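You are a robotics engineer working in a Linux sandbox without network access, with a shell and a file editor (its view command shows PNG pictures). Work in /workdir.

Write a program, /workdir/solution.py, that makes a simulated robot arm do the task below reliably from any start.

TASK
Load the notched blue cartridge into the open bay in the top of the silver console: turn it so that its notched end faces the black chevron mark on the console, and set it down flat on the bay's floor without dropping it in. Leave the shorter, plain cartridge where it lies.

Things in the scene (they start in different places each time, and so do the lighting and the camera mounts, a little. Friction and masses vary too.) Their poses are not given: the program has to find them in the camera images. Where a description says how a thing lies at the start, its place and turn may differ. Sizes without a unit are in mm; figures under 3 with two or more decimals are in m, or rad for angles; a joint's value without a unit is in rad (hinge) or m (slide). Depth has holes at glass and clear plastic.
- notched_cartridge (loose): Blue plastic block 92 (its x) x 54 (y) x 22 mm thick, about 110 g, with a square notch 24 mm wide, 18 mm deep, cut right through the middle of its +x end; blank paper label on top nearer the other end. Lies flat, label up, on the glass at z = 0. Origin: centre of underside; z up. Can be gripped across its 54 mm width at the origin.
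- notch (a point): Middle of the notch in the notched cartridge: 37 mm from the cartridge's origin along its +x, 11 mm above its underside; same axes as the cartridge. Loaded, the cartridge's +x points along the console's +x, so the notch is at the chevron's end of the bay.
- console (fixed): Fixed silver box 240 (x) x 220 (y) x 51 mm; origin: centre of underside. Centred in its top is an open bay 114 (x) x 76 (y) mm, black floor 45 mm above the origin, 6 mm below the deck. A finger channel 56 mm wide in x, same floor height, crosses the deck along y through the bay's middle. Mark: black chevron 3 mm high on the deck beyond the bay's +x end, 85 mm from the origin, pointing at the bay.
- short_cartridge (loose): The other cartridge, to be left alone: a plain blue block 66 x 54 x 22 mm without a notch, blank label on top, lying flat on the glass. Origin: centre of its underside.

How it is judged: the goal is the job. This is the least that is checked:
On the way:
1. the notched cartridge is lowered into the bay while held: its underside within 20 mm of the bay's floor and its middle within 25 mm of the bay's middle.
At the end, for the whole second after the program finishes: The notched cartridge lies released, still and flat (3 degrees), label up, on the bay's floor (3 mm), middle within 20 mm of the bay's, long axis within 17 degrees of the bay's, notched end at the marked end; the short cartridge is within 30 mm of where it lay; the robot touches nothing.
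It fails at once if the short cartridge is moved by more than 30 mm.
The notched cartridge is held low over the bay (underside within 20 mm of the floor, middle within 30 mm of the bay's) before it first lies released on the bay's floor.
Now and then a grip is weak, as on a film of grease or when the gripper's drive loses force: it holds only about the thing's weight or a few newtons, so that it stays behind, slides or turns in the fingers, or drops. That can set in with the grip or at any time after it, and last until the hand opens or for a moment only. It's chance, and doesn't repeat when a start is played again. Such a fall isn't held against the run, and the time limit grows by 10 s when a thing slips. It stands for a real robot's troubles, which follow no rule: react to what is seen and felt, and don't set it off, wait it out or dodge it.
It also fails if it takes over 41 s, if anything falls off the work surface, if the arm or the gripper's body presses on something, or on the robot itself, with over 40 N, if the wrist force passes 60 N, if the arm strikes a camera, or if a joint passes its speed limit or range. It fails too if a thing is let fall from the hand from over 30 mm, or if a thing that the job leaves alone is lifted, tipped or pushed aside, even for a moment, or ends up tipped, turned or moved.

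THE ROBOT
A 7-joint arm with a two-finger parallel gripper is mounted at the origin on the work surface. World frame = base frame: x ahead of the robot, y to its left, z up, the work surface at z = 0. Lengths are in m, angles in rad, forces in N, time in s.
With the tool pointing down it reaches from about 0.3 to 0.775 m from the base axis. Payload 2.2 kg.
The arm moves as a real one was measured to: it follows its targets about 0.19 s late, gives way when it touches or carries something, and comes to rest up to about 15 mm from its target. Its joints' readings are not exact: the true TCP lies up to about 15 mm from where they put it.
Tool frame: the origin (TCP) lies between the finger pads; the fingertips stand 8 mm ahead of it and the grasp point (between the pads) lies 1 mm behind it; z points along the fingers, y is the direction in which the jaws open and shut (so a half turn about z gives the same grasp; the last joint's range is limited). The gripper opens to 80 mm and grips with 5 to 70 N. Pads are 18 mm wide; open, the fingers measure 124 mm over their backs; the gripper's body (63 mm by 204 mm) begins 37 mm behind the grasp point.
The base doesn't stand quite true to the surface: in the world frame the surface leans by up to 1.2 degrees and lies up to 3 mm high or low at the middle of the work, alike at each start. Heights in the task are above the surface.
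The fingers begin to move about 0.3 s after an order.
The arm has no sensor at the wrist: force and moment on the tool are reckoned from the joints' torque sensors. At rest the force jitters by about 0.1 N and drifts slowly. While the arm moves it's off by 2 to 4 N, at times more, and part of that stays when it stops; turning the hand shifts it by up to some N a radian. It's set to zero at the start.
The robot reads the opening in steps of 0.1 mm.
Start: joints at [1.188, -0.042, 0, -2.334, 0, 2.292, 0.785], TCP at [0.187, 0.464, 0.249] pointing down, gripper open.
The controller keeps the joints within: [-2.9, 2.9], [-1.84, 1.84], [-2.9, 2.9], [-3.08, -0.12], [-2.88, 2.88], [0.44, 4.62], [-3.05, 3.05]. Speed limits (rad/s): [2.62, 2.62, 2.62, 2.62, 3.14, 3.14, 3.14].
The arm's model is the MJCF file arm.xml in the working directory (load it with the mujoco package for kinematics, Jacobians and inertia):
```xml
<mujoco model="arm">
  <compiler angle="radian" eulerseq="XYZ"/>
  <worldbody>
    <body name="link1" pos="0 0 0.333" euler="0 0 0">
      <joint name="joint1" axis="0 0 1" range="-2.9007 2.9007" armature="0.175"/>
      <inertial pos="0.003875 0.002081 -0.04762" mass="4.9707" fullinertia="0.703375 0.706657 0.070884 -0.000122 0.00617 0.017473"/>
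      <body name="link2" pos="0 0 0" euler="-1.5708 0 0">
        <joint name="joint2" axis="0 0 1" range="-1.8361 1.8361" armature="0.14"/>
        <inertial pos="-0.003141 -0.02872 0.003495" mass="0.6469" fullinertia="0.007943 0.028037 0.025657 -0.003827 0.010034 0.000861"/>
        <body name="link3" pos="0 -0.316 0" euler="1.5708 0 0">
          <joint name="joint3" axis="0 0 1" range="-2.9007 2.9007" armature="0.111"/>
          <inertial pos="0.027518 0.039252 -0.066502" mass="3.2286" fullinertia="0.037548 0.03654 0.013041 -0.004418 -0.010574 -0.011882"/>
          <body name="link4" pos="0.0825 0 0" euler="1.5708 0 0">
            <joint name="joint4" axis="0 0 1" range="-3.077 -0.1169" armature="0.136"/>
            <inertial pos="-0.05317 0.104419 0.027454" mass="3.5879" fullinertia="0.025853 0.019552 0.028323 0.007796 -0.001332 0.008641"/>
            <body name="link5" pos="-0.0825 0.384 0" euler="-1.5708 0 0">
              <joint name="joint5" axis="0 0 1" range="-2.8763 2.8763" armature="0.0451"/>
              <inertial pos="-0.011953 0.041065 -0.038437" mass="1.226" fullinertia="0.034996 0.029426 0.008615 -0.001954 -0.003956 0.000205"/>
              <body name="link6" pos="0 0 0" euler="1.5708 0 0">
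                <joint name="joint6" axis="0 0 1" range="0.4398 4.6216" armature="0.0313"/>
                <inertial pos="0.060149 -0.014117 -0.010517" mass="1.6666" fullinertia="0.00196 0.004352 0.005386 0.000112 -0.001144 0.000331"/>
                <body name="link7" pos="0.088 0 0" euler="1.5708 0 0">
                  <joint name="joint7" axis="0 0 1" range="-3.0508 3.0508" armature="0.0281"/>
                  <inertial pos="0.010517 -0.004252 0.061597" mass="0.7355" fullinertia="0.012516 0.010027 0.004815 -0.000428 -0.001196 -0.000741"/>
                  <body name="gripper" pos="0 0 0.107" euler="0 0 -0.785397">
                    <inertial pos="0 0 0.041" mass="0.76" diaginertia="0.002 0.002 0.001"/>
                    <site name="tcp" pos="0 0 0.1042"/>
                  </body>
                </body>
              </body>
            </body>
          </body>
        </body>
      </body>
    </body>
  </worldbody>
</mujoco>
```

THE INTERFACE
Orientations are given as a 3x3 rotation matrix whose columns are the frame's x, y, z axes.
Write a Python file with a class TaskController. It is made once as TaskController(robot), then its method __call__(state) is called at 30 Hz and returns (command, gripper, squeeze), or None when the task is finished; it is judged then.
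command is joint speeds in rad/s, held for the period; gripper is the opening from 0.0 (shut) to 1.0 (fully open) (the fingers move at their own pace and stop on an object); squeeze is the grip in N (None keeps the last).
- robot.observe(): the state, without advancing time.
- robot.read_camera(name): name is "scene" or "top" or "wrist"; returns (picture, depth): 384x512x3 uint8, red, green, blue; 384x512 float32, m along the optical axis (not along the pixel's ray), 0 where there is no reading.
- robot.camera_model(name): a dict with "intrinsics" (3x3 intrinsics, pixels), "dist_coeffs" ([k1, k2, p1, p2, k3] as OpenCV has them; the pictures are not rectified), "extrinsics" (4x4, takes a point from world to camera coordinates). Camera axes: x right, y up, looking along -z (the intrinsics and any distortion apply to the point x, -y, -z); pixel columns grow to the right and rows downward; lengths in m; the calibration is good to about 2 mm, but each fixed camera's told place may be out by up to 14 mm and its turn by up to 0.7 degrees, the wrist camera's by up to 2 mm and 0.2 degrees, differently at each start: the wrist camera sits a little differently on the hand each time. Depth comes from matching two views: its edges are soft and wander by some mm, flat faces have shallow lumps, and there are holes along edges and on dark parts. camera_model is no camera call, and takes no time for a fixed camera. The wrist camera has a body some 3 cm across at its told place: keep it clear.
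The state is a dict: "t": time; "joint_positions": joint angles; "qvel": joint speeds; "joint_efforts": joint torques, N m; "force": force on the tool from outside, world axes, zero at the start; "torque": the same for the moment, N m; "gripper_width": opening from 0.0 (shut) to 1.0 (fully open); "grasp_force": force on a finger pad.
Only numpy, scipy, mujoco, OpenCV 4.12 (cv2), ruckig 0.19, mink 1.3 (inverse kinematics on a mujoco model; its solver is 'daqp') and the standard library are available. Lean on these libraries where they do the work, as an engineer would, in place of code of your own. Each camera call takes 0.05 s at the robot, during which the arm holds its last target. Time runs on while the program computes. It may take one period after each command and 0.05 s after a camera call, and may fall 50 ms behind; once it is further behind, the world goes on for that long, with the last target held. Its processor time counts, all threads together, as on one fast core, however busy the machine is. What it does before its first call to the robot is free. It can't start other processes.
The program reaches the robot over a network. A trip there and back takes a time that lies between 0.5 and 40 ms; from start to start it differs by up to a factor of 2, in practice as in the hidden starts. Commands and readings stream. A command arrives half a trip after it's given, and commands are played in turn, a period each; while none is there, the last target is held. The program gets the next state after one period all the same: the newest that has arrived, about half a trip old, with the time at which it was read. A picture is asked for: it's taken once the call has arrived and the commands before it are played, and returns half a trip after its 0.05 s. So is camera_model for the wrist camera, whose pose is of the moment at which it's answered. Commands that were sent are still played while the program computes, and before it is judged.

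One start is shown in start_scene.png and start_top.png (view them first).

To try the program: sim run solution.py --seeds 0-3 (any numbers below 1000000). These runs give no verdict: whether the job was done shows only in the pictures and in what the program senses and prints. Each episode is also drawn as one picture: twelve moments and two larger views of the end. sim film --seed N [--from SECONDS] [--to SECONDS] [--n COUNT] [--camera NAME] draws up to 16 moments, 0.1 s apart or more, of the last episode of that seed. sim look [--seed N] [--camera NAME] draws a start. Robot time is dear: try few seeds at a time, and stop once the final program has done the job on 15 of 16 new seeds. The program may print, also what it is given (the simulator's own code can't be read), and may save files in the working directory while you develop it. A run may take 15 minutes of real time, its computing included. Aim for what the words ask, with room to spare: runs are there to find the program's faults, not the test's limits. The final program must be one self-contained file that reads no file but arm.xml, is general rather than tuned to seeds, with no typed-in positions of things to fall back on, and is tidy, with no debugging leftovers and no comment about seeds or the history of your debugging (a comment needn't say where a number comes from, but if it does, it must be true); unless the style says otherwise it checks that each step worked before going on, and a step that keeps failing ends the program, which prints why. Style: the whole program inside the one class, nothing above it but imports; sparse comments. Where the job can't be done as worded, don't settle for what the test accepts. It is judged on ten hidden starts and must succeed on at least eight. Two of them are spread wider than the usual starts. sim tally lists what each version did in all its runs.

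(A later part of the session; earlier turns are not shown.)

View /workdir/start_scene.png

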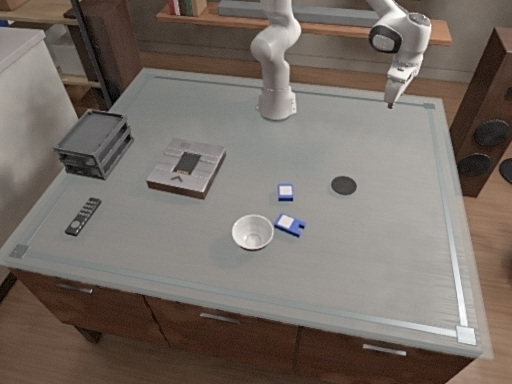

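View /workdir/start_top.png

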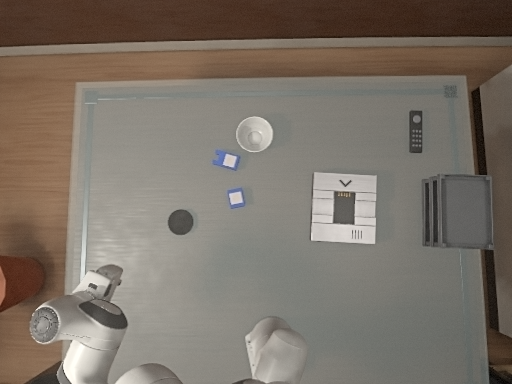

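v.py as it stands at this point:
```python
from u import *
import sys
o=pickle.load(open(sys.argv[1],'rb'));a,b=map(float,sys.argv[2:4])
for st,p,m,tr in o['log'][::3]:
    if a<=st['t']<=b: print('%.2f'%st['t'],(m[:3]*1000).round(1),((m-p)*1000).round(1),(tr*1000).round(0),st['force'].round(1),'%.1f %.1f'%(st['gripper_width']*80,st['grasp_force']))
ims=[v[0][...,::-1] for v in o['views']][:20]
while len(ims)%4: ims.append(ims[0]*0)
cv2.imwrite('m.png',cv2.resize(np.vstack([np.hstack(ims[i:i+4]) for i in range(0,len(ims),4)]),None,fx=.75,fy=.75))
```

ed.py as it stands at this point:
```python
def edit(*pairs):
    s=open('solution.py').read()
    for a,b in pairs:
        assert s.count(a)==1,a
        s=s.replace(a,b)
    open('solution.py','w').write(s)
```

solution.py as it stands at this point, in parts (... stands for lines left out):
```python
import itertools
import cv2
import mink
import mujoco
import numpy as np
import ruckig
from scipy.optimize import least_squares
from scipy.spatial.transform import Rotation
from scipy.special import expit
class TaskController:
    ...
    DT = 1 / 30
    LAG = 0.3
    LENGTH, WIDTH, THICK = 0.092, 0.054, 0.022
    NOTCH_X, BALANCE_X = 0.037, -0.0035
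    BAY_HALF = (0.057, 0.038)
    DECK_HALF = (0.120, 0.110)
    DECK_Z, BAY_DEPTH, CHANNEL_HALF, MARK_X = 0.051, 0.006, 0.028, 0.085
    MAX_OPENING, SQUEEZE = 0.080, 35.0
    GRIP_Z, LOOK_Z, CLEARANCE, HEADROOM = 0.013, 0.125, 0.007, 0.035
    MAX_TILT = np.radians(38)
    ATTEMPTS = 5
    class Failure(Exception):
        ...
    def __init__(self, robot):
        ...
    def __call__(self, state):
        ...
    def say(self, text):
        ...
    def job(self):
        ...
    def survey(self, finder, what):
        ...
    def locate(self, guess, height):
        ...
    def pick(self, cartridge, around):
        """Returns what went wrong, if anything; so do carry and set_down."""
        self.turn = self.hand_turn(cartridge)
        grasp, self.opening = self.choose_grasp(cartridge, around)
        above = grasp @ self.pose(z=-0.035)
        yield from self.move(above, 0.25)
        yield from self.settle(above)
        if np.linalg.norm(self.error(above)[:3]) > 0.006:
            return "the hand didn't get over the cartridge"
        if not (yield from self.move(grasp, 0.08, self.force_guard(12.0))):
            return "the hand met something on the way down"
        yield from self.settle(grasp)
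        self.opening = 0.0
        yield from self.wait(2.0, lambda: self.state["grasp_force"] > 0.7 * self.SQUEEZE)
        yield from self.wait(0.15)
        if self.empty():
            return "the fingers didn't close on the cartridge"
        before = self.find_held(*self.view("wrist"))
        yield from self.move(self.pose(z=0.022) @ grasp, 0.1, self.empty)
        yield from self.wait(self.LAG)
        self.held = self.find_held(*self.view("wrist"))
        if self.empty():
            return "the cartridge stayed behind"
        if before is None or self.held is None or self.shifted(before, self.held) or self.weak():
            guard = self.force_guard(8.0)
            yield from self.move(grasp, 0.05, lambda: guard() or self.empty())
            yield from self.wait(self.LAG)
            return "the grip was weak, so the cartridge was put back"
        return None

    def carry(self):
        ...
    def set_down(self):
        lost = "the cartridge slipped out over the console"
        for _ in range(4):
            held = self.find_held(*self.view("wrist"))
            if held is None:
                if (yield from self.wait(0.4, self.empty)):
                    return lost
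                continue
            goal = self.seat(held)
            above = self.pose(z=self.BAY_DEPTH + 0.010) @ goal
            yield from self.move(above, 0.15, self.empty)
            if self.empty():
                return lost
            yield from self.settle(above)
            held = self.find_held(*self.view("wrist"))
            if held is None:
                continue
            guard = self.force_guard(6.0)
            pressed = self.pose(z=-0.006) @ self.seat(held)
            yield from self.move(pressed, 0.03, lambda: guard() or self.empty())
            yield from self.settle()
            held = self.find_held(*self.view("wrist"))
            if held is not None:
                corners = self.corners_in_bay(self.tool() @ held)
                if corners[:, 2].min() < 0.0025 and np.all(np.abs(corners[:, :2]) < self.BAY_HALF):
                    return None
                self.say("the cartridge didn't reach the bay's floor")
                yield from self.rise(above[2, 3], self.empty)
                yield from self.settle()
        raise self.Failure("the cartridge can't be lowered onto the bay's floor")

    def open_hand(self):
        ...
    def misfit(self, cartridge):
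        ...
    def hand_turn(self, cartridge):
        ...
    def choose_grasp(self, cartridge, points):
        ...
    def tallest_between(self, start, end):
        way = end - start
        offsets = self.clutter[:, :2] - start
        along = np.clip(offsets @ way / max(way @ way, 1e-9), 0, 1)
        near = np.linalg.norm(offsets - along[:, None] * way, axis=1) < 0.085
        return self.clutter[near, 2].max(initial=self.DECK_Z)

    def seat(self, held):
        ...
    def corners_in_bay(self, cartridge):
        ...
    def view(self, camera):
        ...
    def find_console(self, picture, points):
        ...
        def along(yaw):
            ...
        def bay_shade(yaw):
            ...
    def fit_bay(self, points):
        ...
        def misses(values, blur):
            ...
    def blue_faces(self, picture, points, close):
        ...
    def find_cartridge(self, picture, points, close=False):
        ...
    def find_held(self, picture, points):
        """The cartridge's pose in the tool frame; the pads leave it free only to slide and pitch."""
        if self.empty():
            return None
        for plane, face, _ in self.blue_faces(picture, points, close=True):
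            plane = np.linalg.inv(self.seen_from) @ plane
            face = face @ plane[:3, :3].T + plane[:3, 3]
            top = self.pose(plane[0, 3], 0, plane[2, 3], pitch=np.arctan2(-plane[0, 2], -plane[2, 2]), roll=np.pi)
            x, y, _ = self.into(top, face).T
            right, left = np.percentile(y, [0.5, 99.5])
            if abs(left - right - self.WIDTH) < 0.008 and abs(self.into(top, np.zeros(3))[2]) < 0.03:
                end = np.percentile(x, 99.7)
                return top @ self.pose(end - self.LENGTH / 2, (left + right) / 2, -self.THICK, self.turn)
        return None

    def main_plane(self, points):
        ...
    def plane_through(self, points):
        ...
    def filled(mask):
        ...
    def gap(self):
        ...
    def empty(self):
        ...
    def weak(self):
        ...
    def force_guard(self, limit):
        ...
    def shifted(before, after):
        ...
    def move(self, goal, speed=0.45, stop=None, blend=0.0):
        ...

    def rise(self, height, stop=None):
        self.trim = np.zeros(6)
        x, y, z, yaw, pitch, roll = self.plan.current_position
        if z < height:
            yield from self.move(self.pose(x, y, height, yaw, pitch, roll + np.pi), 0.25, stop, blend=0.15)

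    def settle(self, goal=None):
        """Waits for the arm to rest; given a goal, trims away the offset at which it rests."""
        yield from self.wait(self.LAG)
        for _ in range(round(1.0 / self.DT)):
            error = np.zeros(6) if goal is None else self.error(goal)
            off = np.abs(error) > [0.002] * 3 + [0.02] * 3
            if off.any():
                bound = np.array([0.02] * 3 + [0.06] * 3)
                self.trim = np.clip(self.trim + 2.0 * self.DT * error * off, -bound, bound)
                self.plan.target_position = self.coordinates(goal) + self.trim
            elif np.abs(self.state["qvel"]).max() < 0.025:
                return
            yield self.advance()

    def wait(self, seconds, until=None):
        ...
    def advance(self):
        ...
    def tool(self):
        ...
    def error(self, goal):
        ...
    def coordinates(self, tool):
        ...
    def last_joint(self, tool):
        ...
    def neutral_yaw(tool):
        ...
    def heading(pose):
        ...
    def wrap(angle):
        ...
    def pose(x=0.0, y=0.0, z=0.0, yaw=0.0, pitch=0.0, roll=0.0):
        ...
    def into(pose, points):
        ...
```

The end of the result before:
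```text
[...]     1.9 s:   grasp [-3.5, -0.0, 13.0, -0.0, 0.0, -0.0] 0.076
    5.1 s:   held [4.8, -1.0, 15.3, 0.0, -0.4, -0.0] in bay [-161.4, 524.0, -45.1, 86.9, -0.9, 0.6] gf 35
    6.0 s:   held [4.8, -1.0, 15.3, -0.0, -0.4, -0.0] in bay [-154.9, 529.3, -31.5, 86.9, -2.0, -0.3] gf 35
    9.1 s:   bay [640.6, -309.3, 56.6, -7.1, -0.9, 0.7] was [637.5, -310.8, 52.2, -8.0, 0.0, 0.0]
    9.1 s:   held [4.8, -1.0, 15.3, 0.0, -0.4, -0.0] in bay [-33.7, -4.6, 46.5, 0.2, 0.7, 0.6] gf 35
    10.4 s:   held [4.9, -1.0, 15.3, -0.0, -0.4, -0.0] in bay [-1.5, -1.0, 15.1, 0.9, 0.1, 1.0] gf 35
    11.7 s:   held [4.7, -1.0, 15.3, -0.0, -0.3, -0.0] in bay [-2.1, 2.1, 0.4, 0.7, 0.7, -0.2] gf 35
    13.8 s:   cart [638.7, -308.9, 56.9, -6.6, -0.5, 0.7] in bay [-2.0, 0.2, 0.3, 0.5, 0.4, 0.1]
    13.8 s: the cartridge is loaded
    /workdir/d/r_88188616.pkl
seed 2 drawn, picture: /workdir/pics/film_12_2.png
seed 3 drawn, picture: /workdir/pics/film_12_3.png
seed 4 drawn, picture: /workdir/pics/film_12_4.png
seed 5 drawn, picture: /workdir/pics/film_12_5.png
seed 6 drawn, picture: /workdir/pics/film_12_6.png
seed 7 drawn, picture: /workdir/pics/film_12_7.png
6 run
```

```bash
cd /workdir; python v.py d/r_88189121.pkl 3.5 8.5
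```

View /workdir/m.png

View /workdir/pics/film_12_3.png

```text
3.56 [646.7 184.2  57.5] [ 1.7 -0.2 -6.1  4.9  2.6 15.3] [ 0. -0.  3.  0.  0.  0.] [-0.9 -1.3 -1.8] 76.0 0.0
3.66 [646.9 184.2  58. ] [ 1.9 -0.1 -6.4  5.   2.6 14.4] [ 0. -0.  3.  0.  0.  0.] [-1.4 -1.5 -2.1] 76.0 0.0
3.76 [647.2 184.3  58.7] [ 2.3 -0.  -6.2  5.2  2.3 13.2] [-0. -0.  4.  0.  0.  0.] [-1.2 -0.6 -2.2] 76.0 0.0
3.86 [647.5 184.5  59.5] [ 3.1  0.1 -5.7  5.4  1.8 12.1] [-1. -0.  4.  0.  0.  0.] [-1.6 -0.5 -2.3] 76.0 0.0
3.96 [647.7 184.6  60.2] [ 3.8  0.2 -5.   5.5  1.5 10.9] [-1. -0.  4.  0.  0.  0.] [-0.9  0.2 -2. ] 76.0 0.0
4.06 [647.9 184.7  60.7] [ 4.6  0.3 -4.5  5.6  1.5 10. ] [-2. -0.  4.  0.  0.  0.] [-0.9 -0.1 -1.9] 76.0 0.0
4.16 [648.  184.7  60.8] [ 5.2  0.3 -4.3  5.5  1.8  9.3] [-2. -0.  4.  0.  0.  0.] [-1.  -0.3 -1.6] 76.0 0.0
4.26 [648.  184.6  60.9] [ 5.4  0.5 -4.   5.4  2.4  8.7] [-3. -0.  4.  0.  0.  0.] [-1.  -0.  -1.5] 76.0 0.0
4.36 [648.  184.6  60.9] [4.4 1.  0.  5.3 2.9 8.1] [-3. -0.  4.  0.  0.  0.] [-1.2 -0.4 -1.5] 76.0 0.0
4.46 [648.  184.6  60.9] [3.4 1.6 7.8 5.3 3.2 7.8] [-3. -0.  4.  0.  0.  0.] [-1.6 -0.4 -1.4] 76.0 0.0
4.56 [647.6 184.3  60.4] [ 2.   1.9 15.3  5.1  4.   8.4] [-3. -0.  4.  0.  0.  0.] [-1.4 -0.4 -1.2] 76.0 0.0
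4.66 [647.  183.5  57.8] [ 0.3  1.7 20.7  4.8  6.1  9.2] [-3. -0.  4.  0.  0.  0.] [-1.   0.4 -0.7] 76.0 0.0
4.76 [646.3 182.4  52.1] [-1.4  1.2 20.4  4.9  7.2  9.1] [-3. -0.  4.  0.  0.  0.] [-1.3 -0.  -1.3] 76.0 0.0
4.86 [645.3 180.9  44. ] [-3.   0.  13.2  5.1  8.8  9.1] [-3. -0.  4.  0.  0.  0.] [-0.2 -0.4 -0.5] 76.0 0.0
4.96 [644.3 179.2  36.6] [-4.  -1.7  5.7  5.  10.8  9.3] [-3. -0.  4.  0.  0.  0.] [-0.9 -1.1 -2.9] 76.0 0.0
5.06 [644.1 178.1  32.4] [-4.2 -2.7  1.6  4.7 12.2  9.5] [-3. -0.  4.  0.  0.  0.] [ 0.7 -1.1 -2.5] 76.0 0.0
5.16 [644.6 178.1  31.6] [-3.7 -2.8  0.8  4.5 12.   9.5] [-3. -0.  4.  0.  0.  0.] [ 0.8 -0.9 -2.2] 76.0 0.0
5.26 [645.5 178.5  32.3] [-3.4 -2.6  2.   4.7 10.2  8.3] [-1.  0.  3.  0.  0.  0.] [ 0.5 -0.1 -2.3] 76.0 0.0
5.36 [646.1 178.9  32.8] [-4.  -2.6  3.7  4.8  8.8  8. ] [-0.  1.  2.  0.  0.  0.] [ 0.4 -0.3 -2.2] 76.0 0.0
5.46 [646.4 179.4  33. ] [-4.5 -2.4  5.2  4.8  7.5  8.2] [0. 1. 1. 0. 0. 0.] [ 0.7 -0.7 -1.6] 76.0 0.0
5.56 [646.9 179.8  32.8] [-4.9 -2.   6.2  4.8  6.4  8.4] [ 1.  1. -1.  0.  0.  0.] [ 0.9 -0.5 -1.7] 76.0 0.0
5.66 [647.6 180.   31.9] [-5.  -1.8  6.5  4.8  6.   8.5] [ 2.  1. -2.  0.  0.  0.] [ 1.  -0.6 -2. ] 76.0 0.0
5.76 [648.3 180.   30.7] [-4.9 -1.8  6.3  4.8  6.1  8.6] [ 3.  1. -3.  0.  0.  0.] [ 1.4 -0.7 -0.9] 76.0 0.0
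5.86 [649.1 180.   29.3] [-4.7 -1.8  5.6  4.7  6.4  8.7] [ 3.  1. -3.  0.  0.  0.] [ 1.  -1.3 -1.6] 76.0 0.0
5.96 [649.8 179.9  28.1] [-4.  -1.9  4.6  4.6  6.6  8.7] [ 3.  1. -3.  0.  0.  0.] [ 1.  -1.2 -2.2] 76.0 0.0
6.06 [650.4 179.9  27.1] [-3.4 -2.   3.7  4.6  6.8  8.6] [ 3.  1. -3.  0.  0.  0.] [ 0.2  0.3 -1.3] 76.0 0.0
6.16 [650.7 179.9  26.5] [-3.  -1.9  3.1  4.6  6.9  8.5] [ 3.  1. -3.  0.  0.  0.] [ 0.4  0.5 -1.1] 76.0 0.0
6.26 [651.  179.9  26.3] [-2.8 -1.9  2.9  4.6  6.9  8.4] [ 3.  1. -3.  0.  0.  0.] [ 0.4  0.3 -0.8] 76.0 0.0
6.36 [651.1 180.   26.3] [-2.7 -1.8  2.9  4.6  6.8  8.2] [ 3.  1. -3.  0.  0.  0.] [ 0.6  0.3 -0.9] 76.0 0.0
6.46 [651.2 180.1  26.4] [-2.6 -1.7  2.9  4.7  6.7  8.1] [ 3.  1. -3.  0.  0.  0.] [ 0.5  0.4 -0.6] 72.7 0.0
6.56 [651.2 180.1  26.3] [-2.6 -1.7  2.9  4.7  6.8  8. ] [ 3.  1. -3.  0.  0.  0.] [ 0.4  0.4 -0.4] 63.7 0.0
6.66 [651.2 180.2  26.2] [-2.6 -1.6  2.8  4.7  6.8  8.1] [ 3.  1. -3.  0.  0.  0.] [ 0.5  0.7 -0.1] 54.4 34.7
6.76 [651.2 180.2  26.2] [-2.5 -1.6  2.8  4.7  6.8  8.1] [ 3.  1. -3.  0.  0.  0.] [0.1 0.6 0.5] 54.2 34.6
6.91 [651.3 180.2  26.2] [-2.4 -1.6  1.8  4.8  6.8  7.9] [ 3.  1. -3.  0.  0.  0.] [-0.3  0.6  0.5] 54.2 34.6
7.01 [651.4 180.2  26.2] [-2.4 -1.6 -4.3  4.8  6.8  7.8] [ 3.  1. -3.  0.  0.  0.] [-0.4  0.4  0.2] 54.2 34.6
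7.11 [651.6 180.2  26.4] [ -2.2  -1.6 -12.9   5.    7.    7.2] [ 3.  1. -3.  0.  0.  0.] [-0.3 -0.1 -1.5] 54.2 34.5
7.21 [652.5 180.4  27.2] [ -1.3  -1.4 -17.5   5.6   6.3   5.1] [ 3.  1. -3.  0.  0.  0.] [ 0.9  0.3 -2. ] 54.2 34.5
7.31 [654.3 181.2  30.2] [  0.5  -0.6 -15.2   6.6   3.    1.2] [ 3.  1. -3.  0.  0.  0.] [-1.  -0.7 -4.3] 54.2 34.5
7.41 [656.1 182.   34.7] [  2.3   0.2 -10.8   7.6  -2.   -3. ] [ 3.  1. -3.  0.  0.  0.] [-0.6 -0.4 -3.1] 54.2 34.5
7.51 [657.5 182.5  38.1] [ 3.8  0.7 -7.3  8.2 -5.8 -6.1] [ 3.  1. -3.  0.  0.  0.] [-0.2 -1.2 -3.6] 54.2 34.5
7.61 [658.1 182.5  39.5] [ 4.4  0.6 -5.9  8.4 -7.  -7.6] [ 3.  1. -3.  0.  0.  0.] [ 0.4 -1.6 -2.9] 54.2 34.5
7.77 [658.3 182.1  39.6] [ 4.5  0.3 -6.9  8.2 -6.3 -8.4] [0. 0. 0. 0. 0. 0.] [ 0.2 -1.2 -3.2] 54.2 34.5
7.87 [658.3 182.   39.6] [  4.5   0.2 -13.7   8.2  -6.   -8.7] [0. 0. 0. 0. 0. 0.] [ 0.5 -1.1 -3.1] 54.2 34.5
7.97 [658.5 182.   40. ] [  4.8   0.2 -28.7   8.4  -6.   -9.6] [0. 0. 0. 0. 0. 0.] [ 0.5 -1.1 -3.7] 54.2 34.5
8.07 [659.6 182.5  43.7] [  5.9   0.7 -45.2   9.4  -8.2 -12.2] [0. 0. 0. 0. 0. 0.] [-0.6 -1.4 -3.7] 54.2 34.5
8.17 [661.1 183.7  53.8] [  7.4   1.9 -54.1  10.3  -9.5 -12.2] [0. 0. 0. 0. 0. 0.] [-0.  -1.9 -5.2] 54.2 34.5
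8.27 [663.2 185.1  71.3] [  9.5   3.3 -48.8  10.8 -11.  -10.8] [0. 0. 0. 0. 0. 0.] [ 1.1 -0.7 -3. ] 54.2 34.5
8.37 [665.4 186.   92.5] [ 11.9   4.5 -31.5  11.8 -13.5 -10.9] [0. 0. 0. 0. 0. 0.] [-0.2 -0.5 -2.3] 54.2 34.5
8.47 [666.5 186.2 111. ] [ 17.    9.  -13.3  28.9 -17.2 -19.5] [0. 0. 0. 0. 0. 0.] [-0.4 -0.5 -2. ] 54.2 34.5
```

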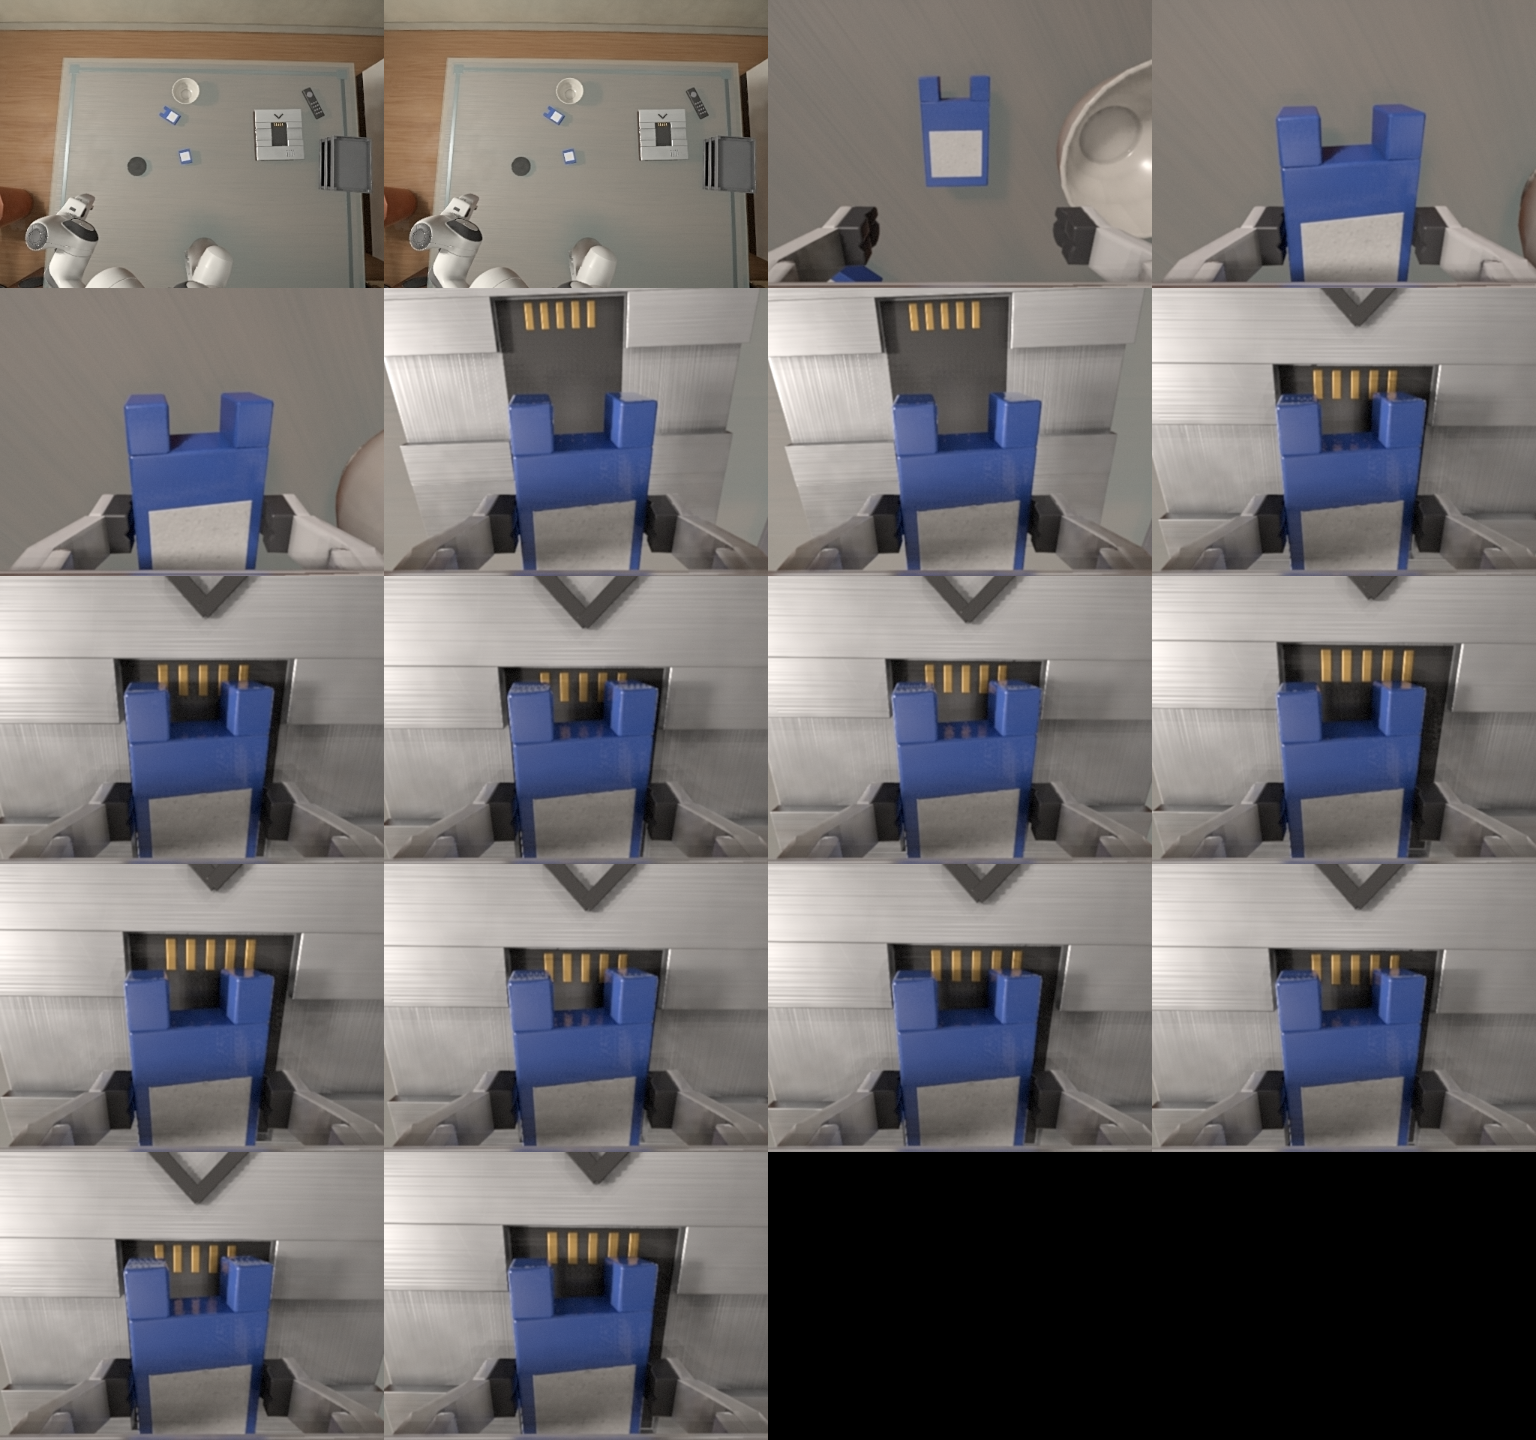

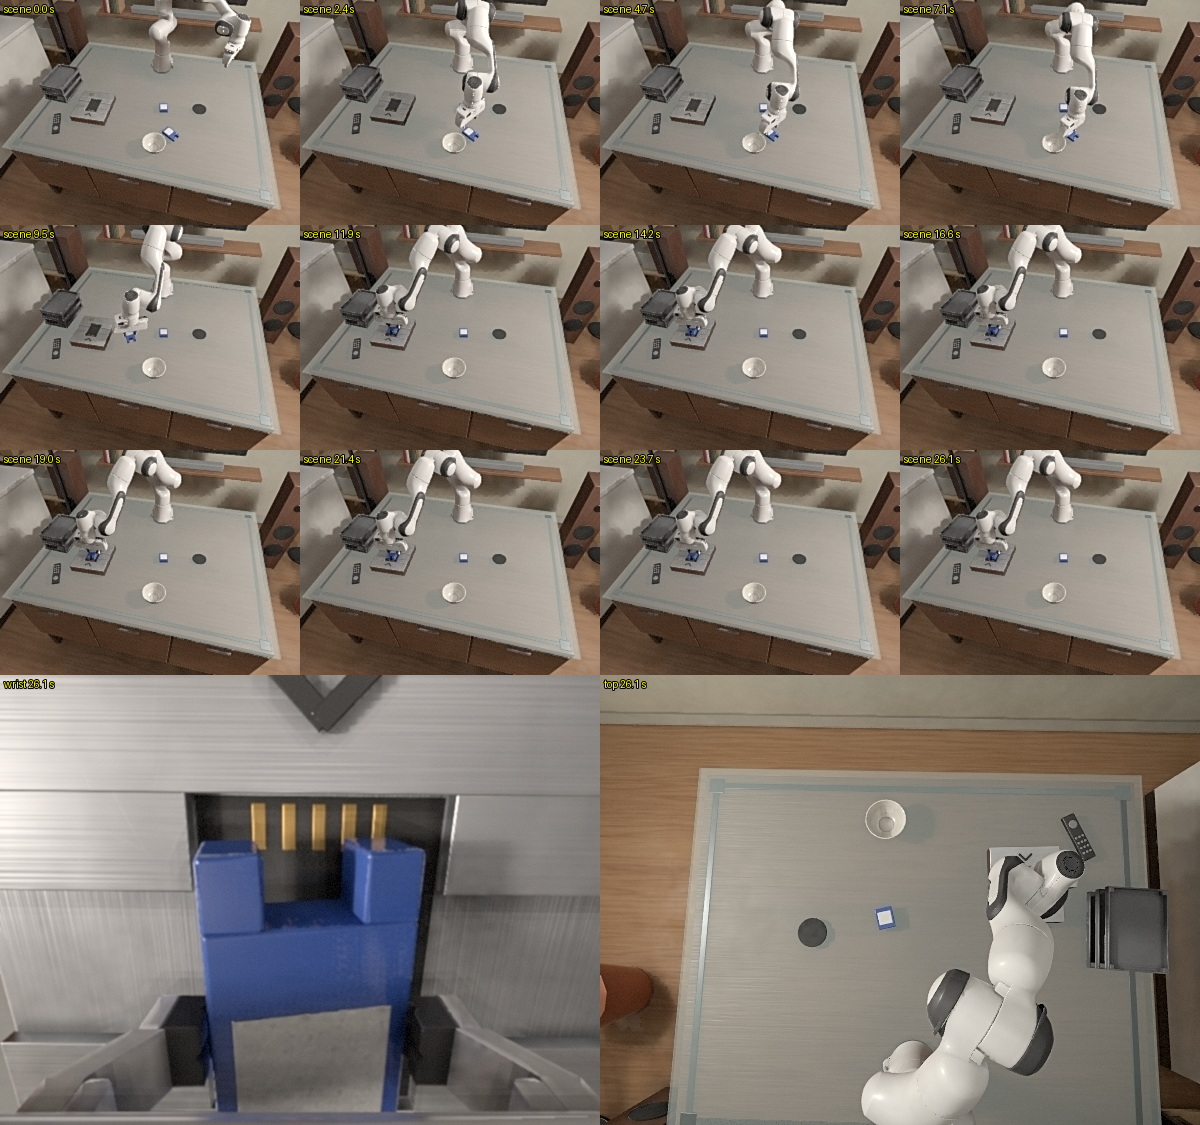

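```bash
cd /workdir; python - <<'E'
from ed import edit
edit(
('''            top = self.pose(plane[0, 3], 0, plane[2, 3], pitch=np.arctan2(-plane[0, 2], -plane[2, 2]), roll=np.pi)
''','''            down = -plane[:3, 2]
            top = self.pose(*plane[:3, 3], 0, np.arctan2(down[0], down[2]), np.pi - np.arcsin(down[1]))
'''),
("the pads leave it free only to slide and pitch.","its long axis is taken to lie in the plane of the pads."),
('''        near = np.linalg.norm(offsets - along[:, None] * way, axis=1) < 0.085
        return self.clutter[near, 2].max(initial=self.DECK_Z)
''','''        apart = np.linalg.norm(offsets - along[:, None] * way, axis=1)
        # Things further aside can only meet the gripper's body, which rides higher.
        heights = self.clutter[:, 2] - 0.05 * (apart > 0.085)
        return heights[apart < 0.14].max(initial=self.DECK_Z)
'''),
('''        yield from self.settle(above)
        if np.linalg.norm(self.error(above)[:3]) > 0.006:''','''        yield from self.settle(above, height_slack=0.006)
        if np.linalg.norm(self.error(above)[:2]) > 0.006:'''),
("            yield from self.settle(above)\n","            yield from self.settle(above, height_slack=0.004)\n"),
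("def settle(self, goal=None):","def settle(self, goal=None, height_slack=0.002):"),
("[0.002] * 3 + [0.02] * 3","[0.002, 0.002, height_slack, 0.02, 0.02, 0.02]"),
)
E
cat > inj.py <<'E'

Dev=TaskController
class TaskController(Dev):
    t0=None
    def __call__(s,st):
        o=super().__call__(st)
        if o and s.t0 is None and s.held is not None and s.opening==0:
            p=s.into(s.bay,s.tool()[:3,3])
            if np.hypot(*p[:2])<DIST: s.t0=st['t']; s.say('INJECT')
        if o and s.t0 and st['t']<s.t0+.25: return o[0],.8,o[2]
        return o
E
cat solution.py tail.py > dev.py
(cat dev.py inj.py; echo DIST=0.36) > devA.py
(cat dev.py inj.py; echo DIST=0.22) > devB.py
(cat dev.py inj.py; echo DIST=0.05) > devC.py
(cat dev.py; echo "TaskController.hand_turn=lambda s,c: np.pi") > devD.py
(sim run dev.py --seeds 3; sim run devA.py --seeds 9; sim run devB.py --seeds 10;sim run devC.py --seeds 11;sim run devD.py --seeds 8)| cut -c1-150
```

```text
seed 3: ran (16.03 s)
  peaks (forces smoothed over 0.04 s; joint_speed as a share of its limit): {'wrist_N': 5.48, 'joint_speed': 0.37}
  printed:
    0.0 s:   cart [647.1, 172.4, 2.9, 58.2, 0.0, 0.0] in bay [85.5, 521.9, -42.1, 58.2, 0.0, 0.0]
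    2.1 s:   cart [653.0, 183.8, 9.8, 58.9, -0.8, 0.5] in bay [91.3, 533.3, -35.2, 58.9, -0.8, 0.5]
    2.1 s:   grasp [-3.5, -0.0, 17.0, -0.0, 0.0, -10.3] 0.076
    5.6 s:   held [5.6, -2.9, 17.7, 0.0, -0.2, 9.9] in bay [91.2, 534.1, -45.6, 59.2, -0.5, 0.6] gf 35
    6.4 s:   held [5.6, -2.9, 17.8, -0.0, -0.1, 10.0] in bay [98.4, 536.4, -32.3, 59.4, -1.7, 0.4] gf 35
    9.5 s:   bay [566.6, -340.5, 55.9, 3.1, -0.9, 0.5] was [561.7, -349.5, 54.8, 0.0, 0.0, 0.0]
    9.5 s:   held [5.6, -2.9, 17.7, 0.0, -0.1, 10.0] in bay [-36.8, -10.2, 50.7, -2.0, 0.8, 0.4] gf 35
    11.1 s:   held [5.5, -2.9, 17.8, 0.0, -0.1, 10.0] in bay [-1.2, 0.9, 14.7, 0.3, 0.7, 0.2] gf 35
    12.3 s:   held [5.4, -2.9, 17.8, 0.0, 0.4, 10.0] in bay [-0.4, 1.4, 0.1, 0.3, 0.6, -0.2] gf 35
    14.7 s:   cart [566.1, -341.4, 56.5, 3.1, -0.6, 0.6] in bay [-0.5, -0.8, 0.6, -0.0, 0.3, 0.0]
    14.7 s: the cartridge is loaded
    /workdir/d/r_88528490.pkl
seed 3 drawn, picture: /workdir/pics/film_13_3.png
1 run
seed 9: ran (24.32 s)
  peaks (forces smoothed over 0.04 s; joint_speed as a share of its limit): {'wrist_N': 7.6, 'joint_speed': 0.58}
  printed:
    0.0 s:   cart [595.8, 41.2, 3.7, 85.1, 0.0, 0.0] in bay [74.6, 264.6, -41.3, 77.1, 0.0, 0.0]
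    2.1 s:   cart [590.7, 37.6, 9.0, 85.5, -1.0, 0.4] in bay [69.0, 261.7, -36.0, 77.5, -0.9, 0.5]
    2.1 s:   grasp [-3.5, -0.0, 13.0, -0.0, 0.0, -0.0] 0.076
    5.6 s:   held [4.0, 0.4, 14.0, 0.0, -0.2, -0.7] in bay [67.9, 261.8, -45.5, 77.1, -0.9, 0.8] gf 35
    6.4 s:   held [4.0, 0.4, 14.1, 0.0, -0.2, -0.7] in bay [76.4, 263.1, -32.5, 77.1, -2.2, 0.6] gf 35
    6.4 s: INJECT
    10.4 s:   cart [601.9, 36.5, 9.6, 81.4, -1.1, 0.5] in bay [80.0, 259.1, -44.4, 73.4, -1.0, 0.7]
    10.4 s: the cartridge slipped out on the way
    10.4 s:   grasp [-3.5, 0.0, 13.0, -0.0, 0.0, -0.0] 0.076
    14.6 s:   held [5.4, 0.8, 14.3, 0.0, -0.4, -0.5] in bay [79.5, 260.7, -45.1, 74.1, -0.8, 0.8] gf 35
    15.4 s:   held [5.3, 0.8, 14.3, 0.0, -0.4, -0.5] in bay [88.0, 261.2, -32.0, 74.1, -2.2, 0.7] gf 35
    18.0 s:   bay [554.5, -240.3, 55.0, 8.7, -1.1, 0.6] was [558.8, -231.2, 54.0, 8.0, 0.0, 0.0]
    18.0 s:   held [5.3, 0.9, 14.3, 0.0, -0.3, -0.5] in bay [-20.7, 2.1, 50.7, 0.4, 0.9, 0.5] gf 35
    19.5 s:   held [5.2, 0.9, 14.3, -0.0, -0.4, -0.5] in bay [-0.9, 0.8, 15.5, 0.1, 0.7, 0.3] gf 35
    20.8 s:   held [5.2, 0.9, 14.3, 0.0, -0.2, -0.5] in bay [-0.4, 1.4, 0.1, -0.2, 0.6, 0.1] gf 35
    23.0 s:   cart [554.2, -240.0, 55.4, 8.3, -0.8, 0.8] in bay [-0.3, 0.4, 0.5, -0.4, 0.3, 0.1]
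    23.0 s: the cartridge is loaded
    /workdir/d/r_88554473.pkl
seed 9 drawn, picture: /workdir/pics/film_14_9.png
1 run
seed 10: ran (32.6 s)
  peaks (forces smoothed over 0.04 s; joint_speed as a share of its limit): {'wrist_N': 6.47, 'joint_speed': 0.55}
  printed:
    0.0 s:   cart [517.4, 213.0, -9.7, 87.1, 0.0, 0.0] in bay [-115.4, 438.0, -54.7, 97.1, 0.0, 0.0]
    1.8 s:   cart [520.7, 212.4, 5.2, 88.0, -0.9, 0.3] in bay [-112.1, 437.9, -39.8, 98.0, -0.9, 0.2]
    1.8 s:   grasp [-3.5, -0.0, 13.0, 0.0, -0.0, -0.0] 0.076
    4.9 s:   held [4.7, -1.5, 15.2, 0.0, -0.5, -0.2] in bay [-114.5, 437.6, -45.2, 97.7, -0.9, 0.5] gf 35
    5.8 s:   held [4.8, -1.5, 15.2, 0.0, -0.5, -0.2] in bay [-108.2, 443.2, -32.0, 97.7, -1.9, -0.5] gf 35
    7.6 s: INJECT
    11.3 s:   cart [528.3, -193.0, 58.0, 18.2, -0.6, 0.6] in bay [-34.3, 40.0, 7.8, 28.2, -0.7, 0.5]
    13.5 s:   cart [528.9, -192.7, 58.3, 18.2, -0.7, 0.5] in bay [-33.7, 40.4, 8.1, 28.2, -0.8, 0.4]
    13.5 s: the cartridge slipped out on the way
    13.5 s:   grasp [-3.5, 0.0, 13.0, -0.0, 0.0, -0.0] 0.076
    17.0 s:   held [5.1, -1.5, 12.8, 0.0, 0.1, 0.1] in bay [-34.3, 42.8, 8.2, 27.9, -0.4, 0.4] gf 35
    17.8 s:   held None in bay None gf 0
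    20.4 s:   cart [543.4, -221.8, 57.3, 19.2, 3.4, -2.6] in bay [-14.4, 14.2, 7.1, 29.2, 3.8, -1.9]
    20.4 s: the cartridge stayed behind
    20.4 s:   grasp [-3.5, -0.0, 13.0, 0.0, 0.0, -0.0] 0.076
    23.9 s:   held [3.5, -1.6, 13.9, 0.0, -0.2, 0.4] in bay [-15.4, 15.9, 7.4, 29.0, 4.2, -1.9] gf 35
    24.7 s:   held [3.0, -1.7, 15.9, 0.0, 0.0, 0.3] in bay [-8.6, 14.9, 19.5, 28.9, 2.8, -1.7] gf 35
    26.4 s:   bay [562.4, -238.6, 53.7, -9.4, -1.1, 0.6] was [555.0, -238.3, 50.2, -10.0, 0.0, 0.0]
    26.4 s:   held [3.0, -1.6, 15.9, 0.0, 0.0, 0.3] in bay [-31.0, -2.1, 41.4, 0.2, 2.1, -0.9] gf 35
    27.8 s:   held [3.0, -1.6, 15.9, -0.0, 0.0, 0.3] in bay [-1.9, 0.2, 15.8, 1.0, 0.8, 0.5] gf 35
    29.1 s:   held [3.1, -1.6, 15.9, 0.0, -0.1, 0.3] in bay [-0.7, 0.7, 0.1, 1.0, 0.7, 0.3] gf 35
    31.2 s:   cart [561.5, -238.8, 53.6, -8.4, -0.7, 0.6] in bay [-0.8, -0.4, -0.1, 0.9, 0.3, 0.1]
    31.2 s: the cartridge is loaded
    /workdir/d/r_88591880.pkl
seed 10 drawn, picture: /workdir/pics/film_15_10.png
1 run
seed 11: ran (24.54 s)
  peaks (forces smoothed over 0.04 s; joint_speed as a share of its limit): {'wrist_N': 7.59, 'joint_speed': 0.29}
  printed:
    0.0 s:   cart [406.9, 40.4, -3.8, 47.7, 0.0, 0.0] in bay [-55.0, 364.6, -48.8, 59.7, 0.0, 0.0]
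    2.0 s:   cart [427.6, 40.9, 4.6, 48.1, -0.8, 0.6] in bay [-34.8, 369.4, -40.4, 60.1, -0.9, 0.4]
    2.0 s:   grasp [-3.5, -0.0, 13.0, 0.0, 0.0, -0.0] 0.076
    4.9 s:   held [4.3, 0.1, 14.1, 0.0, -0.5, -0.2] in bay [-35.2, 369.6, -45.5, 59.9, -0.7, 0.5] gf 35
    5.8 s:   held [4.3, 0.0, 14.1, -0.0, -0.5, -0.2] in bay [-25.2, 369.8, -30.9, 60.3, -2.2, 0.1] gf 35
    7.8 s: INJECT
    8.4 s:   bay [403.6, -327.9, 51.8, -12.7, -0.9, 0.8] was [384.8, -327.7, 49.6, -12.0, 0.0, 0.0]
    8.4 s:   held None in bay None gf 0
    12.1 s:   cart [362.7, -346.5, 57.9, 8.6, 4.9, 3.8] in bay [-35.7, -27.2, 6.5, 21.4, 5.0, 4.2]
    12.1 s: the cartridge slipped out over the console
    12.1 s:   grasp [-3.5, 0.0, 13.0, 0.0, 0.0, -0.0] 0.076
    16.1 s:   held [5.3, -0.1, 14.0, 0.0, -0.7, 0.1] in bay [-35.0, -25.5, 6.0, 21.1, 5.2, 4.1] gf 35
    17.0 s:   held [5.3, -0.1, 14.0, -0.0, -0.7, 0.1] in bay [-26.8, -28.2, 20.3, 21.3, 3.7, 4.4] gf 35
    18.5 s:   bay [403.1, -329.0, 52.7, -12.8, -0.9, 1.0] was [403.6, -327.9, 51.8, -12.7, -0.9, 0.8]
    18.5 s:   held [5.3, -0.0, 14.0, 0.0, -0.6, 0.1] in bay [-25.7, -3.9, 44.6, 1.4, 1.5, 0.2] gf 35
    19.7 s:   held [5.2, -0.1, 14.0, 0.0, -0.6, 0.1] in bay [-2.3, 1.1, 15.5, 0.6, 1.0, 0.2] gf 35
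    21.0 s:   held [5.3, -0.1, 14.0, -0.0, -0.7, 0.1] in bay [-0.7, 1.1, -0.2, 0.1, 0.7, 0.1] gf 35
    23.2 s:   cart [402.0, -329.7, 52.9, -12.4, -0.5, 1.0] in bay [-0.9, -0.9, 0.3, 0.4, 0.3, 0.1]
    23.2 s: the cartridge is loaded
    /workdir/d/r_88623619.pkl
seed 11 drawn, picture: /workdir/pics/film_16_11.png
1 run
seed 8: ran (26.9 s)
  peaks (forces smoothed over 0.04 s; joint_speed as a share of its limit): {'wrist_N': 5.55, 'joint_speed': 0.49}
  printed:
    0.0 s:   cart [473.7, 127.6, 3.1, 91.4, 0.0, 0.0] in bay [85.2, 235.6, -41.9, 83.4, 0.0, 0.0]
    2.9 s:   cart [479.0, 137.3, 5.6, 91.5, -0.8, 0.3] in bay [91.7, 244.5, -39.4, 83.5, -0.8, 0.5]
    2.9 s:   grasp [-3.5, 0.0, 13.0, 180.0, 0.0, 0.0] 0.076
    6.1 s:   held [-5.4, -1.3, 14.3, -180.0, 1.2, 0.8] in bay [91.7, 245.2, -44.9, 83.2, -0.8, -0.1] gf 35
    7.0 s:   held [-5.4, -1.3, 14.3, -180.0, 1.2, 0.8] in bay [100.4, 247.3, -32.0, 83.1, -2.3, -0.6] gf 35
    10.9 s:   cart [497.9, 134.3, 6.3, 84.6, -0.9, 0.4] in bay [110.0, 238.9, -44.3, 76.6, -0.8, 0.6]
    10.9 s: the cartridge slipped out on the way
    10.9 s:   grasp [-3.5, 0.0, 13.0, 180.0, 0.0, 0.0] 0.076
    14.8 s:   held [-5.4, -0.9, 14.8, -180.0, 1.4, 0.6] in bay [110.0, 240.4, -44.5, 76.9, -0.9, -0.0] gf 35
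    15.6 s:   held [-5.4, -0.9, 14.8, -180.0, 1.4, 0.6] in bay [118.5, 242.8, -31.7, 76.9, -2.3, -0.4] gf 35
    20.7 s:   bay [427.9, -113.6, 51.2, 8.9, -1.0, 0.6] was [422.2, -117.5, 50.6, 8.0, 0.0, 0.0]
    20.7 s:   held [-5.4, -0.9, 14.8, -180.0, 1.4, 0.6] in bay [32.0, -5.0, 43.2, -2.2, 0.4, -1.3] gf 35
    22.1 s:   held [-5.4, -1.0, 14.8, -180.0, 1.4, 0.6] in bay [1.0, 1.6, 13.6, -0.6, 1.0, -0.9] gf 35
    23.4 s:   held [-5.5, -0.9, 14.7, -180.0, 1.8, 0.6] in bay [0.3, -2.0, 0.3, -0.2, -0.1, -0.4] gf 35
    25.6 s:   cart [428.3, -116.4, 51.5, 8.2, -0.8, 0.6] in bay [-0.1, -2.9, 0.3, -0.6, 0.2, 0.0]
    25.6 s: the cartridge is loaded
    /workdir/d/r_88651179.pkl
seed 8 drawn, picture: /workdir/pics/film_17_8.png
1 run
```

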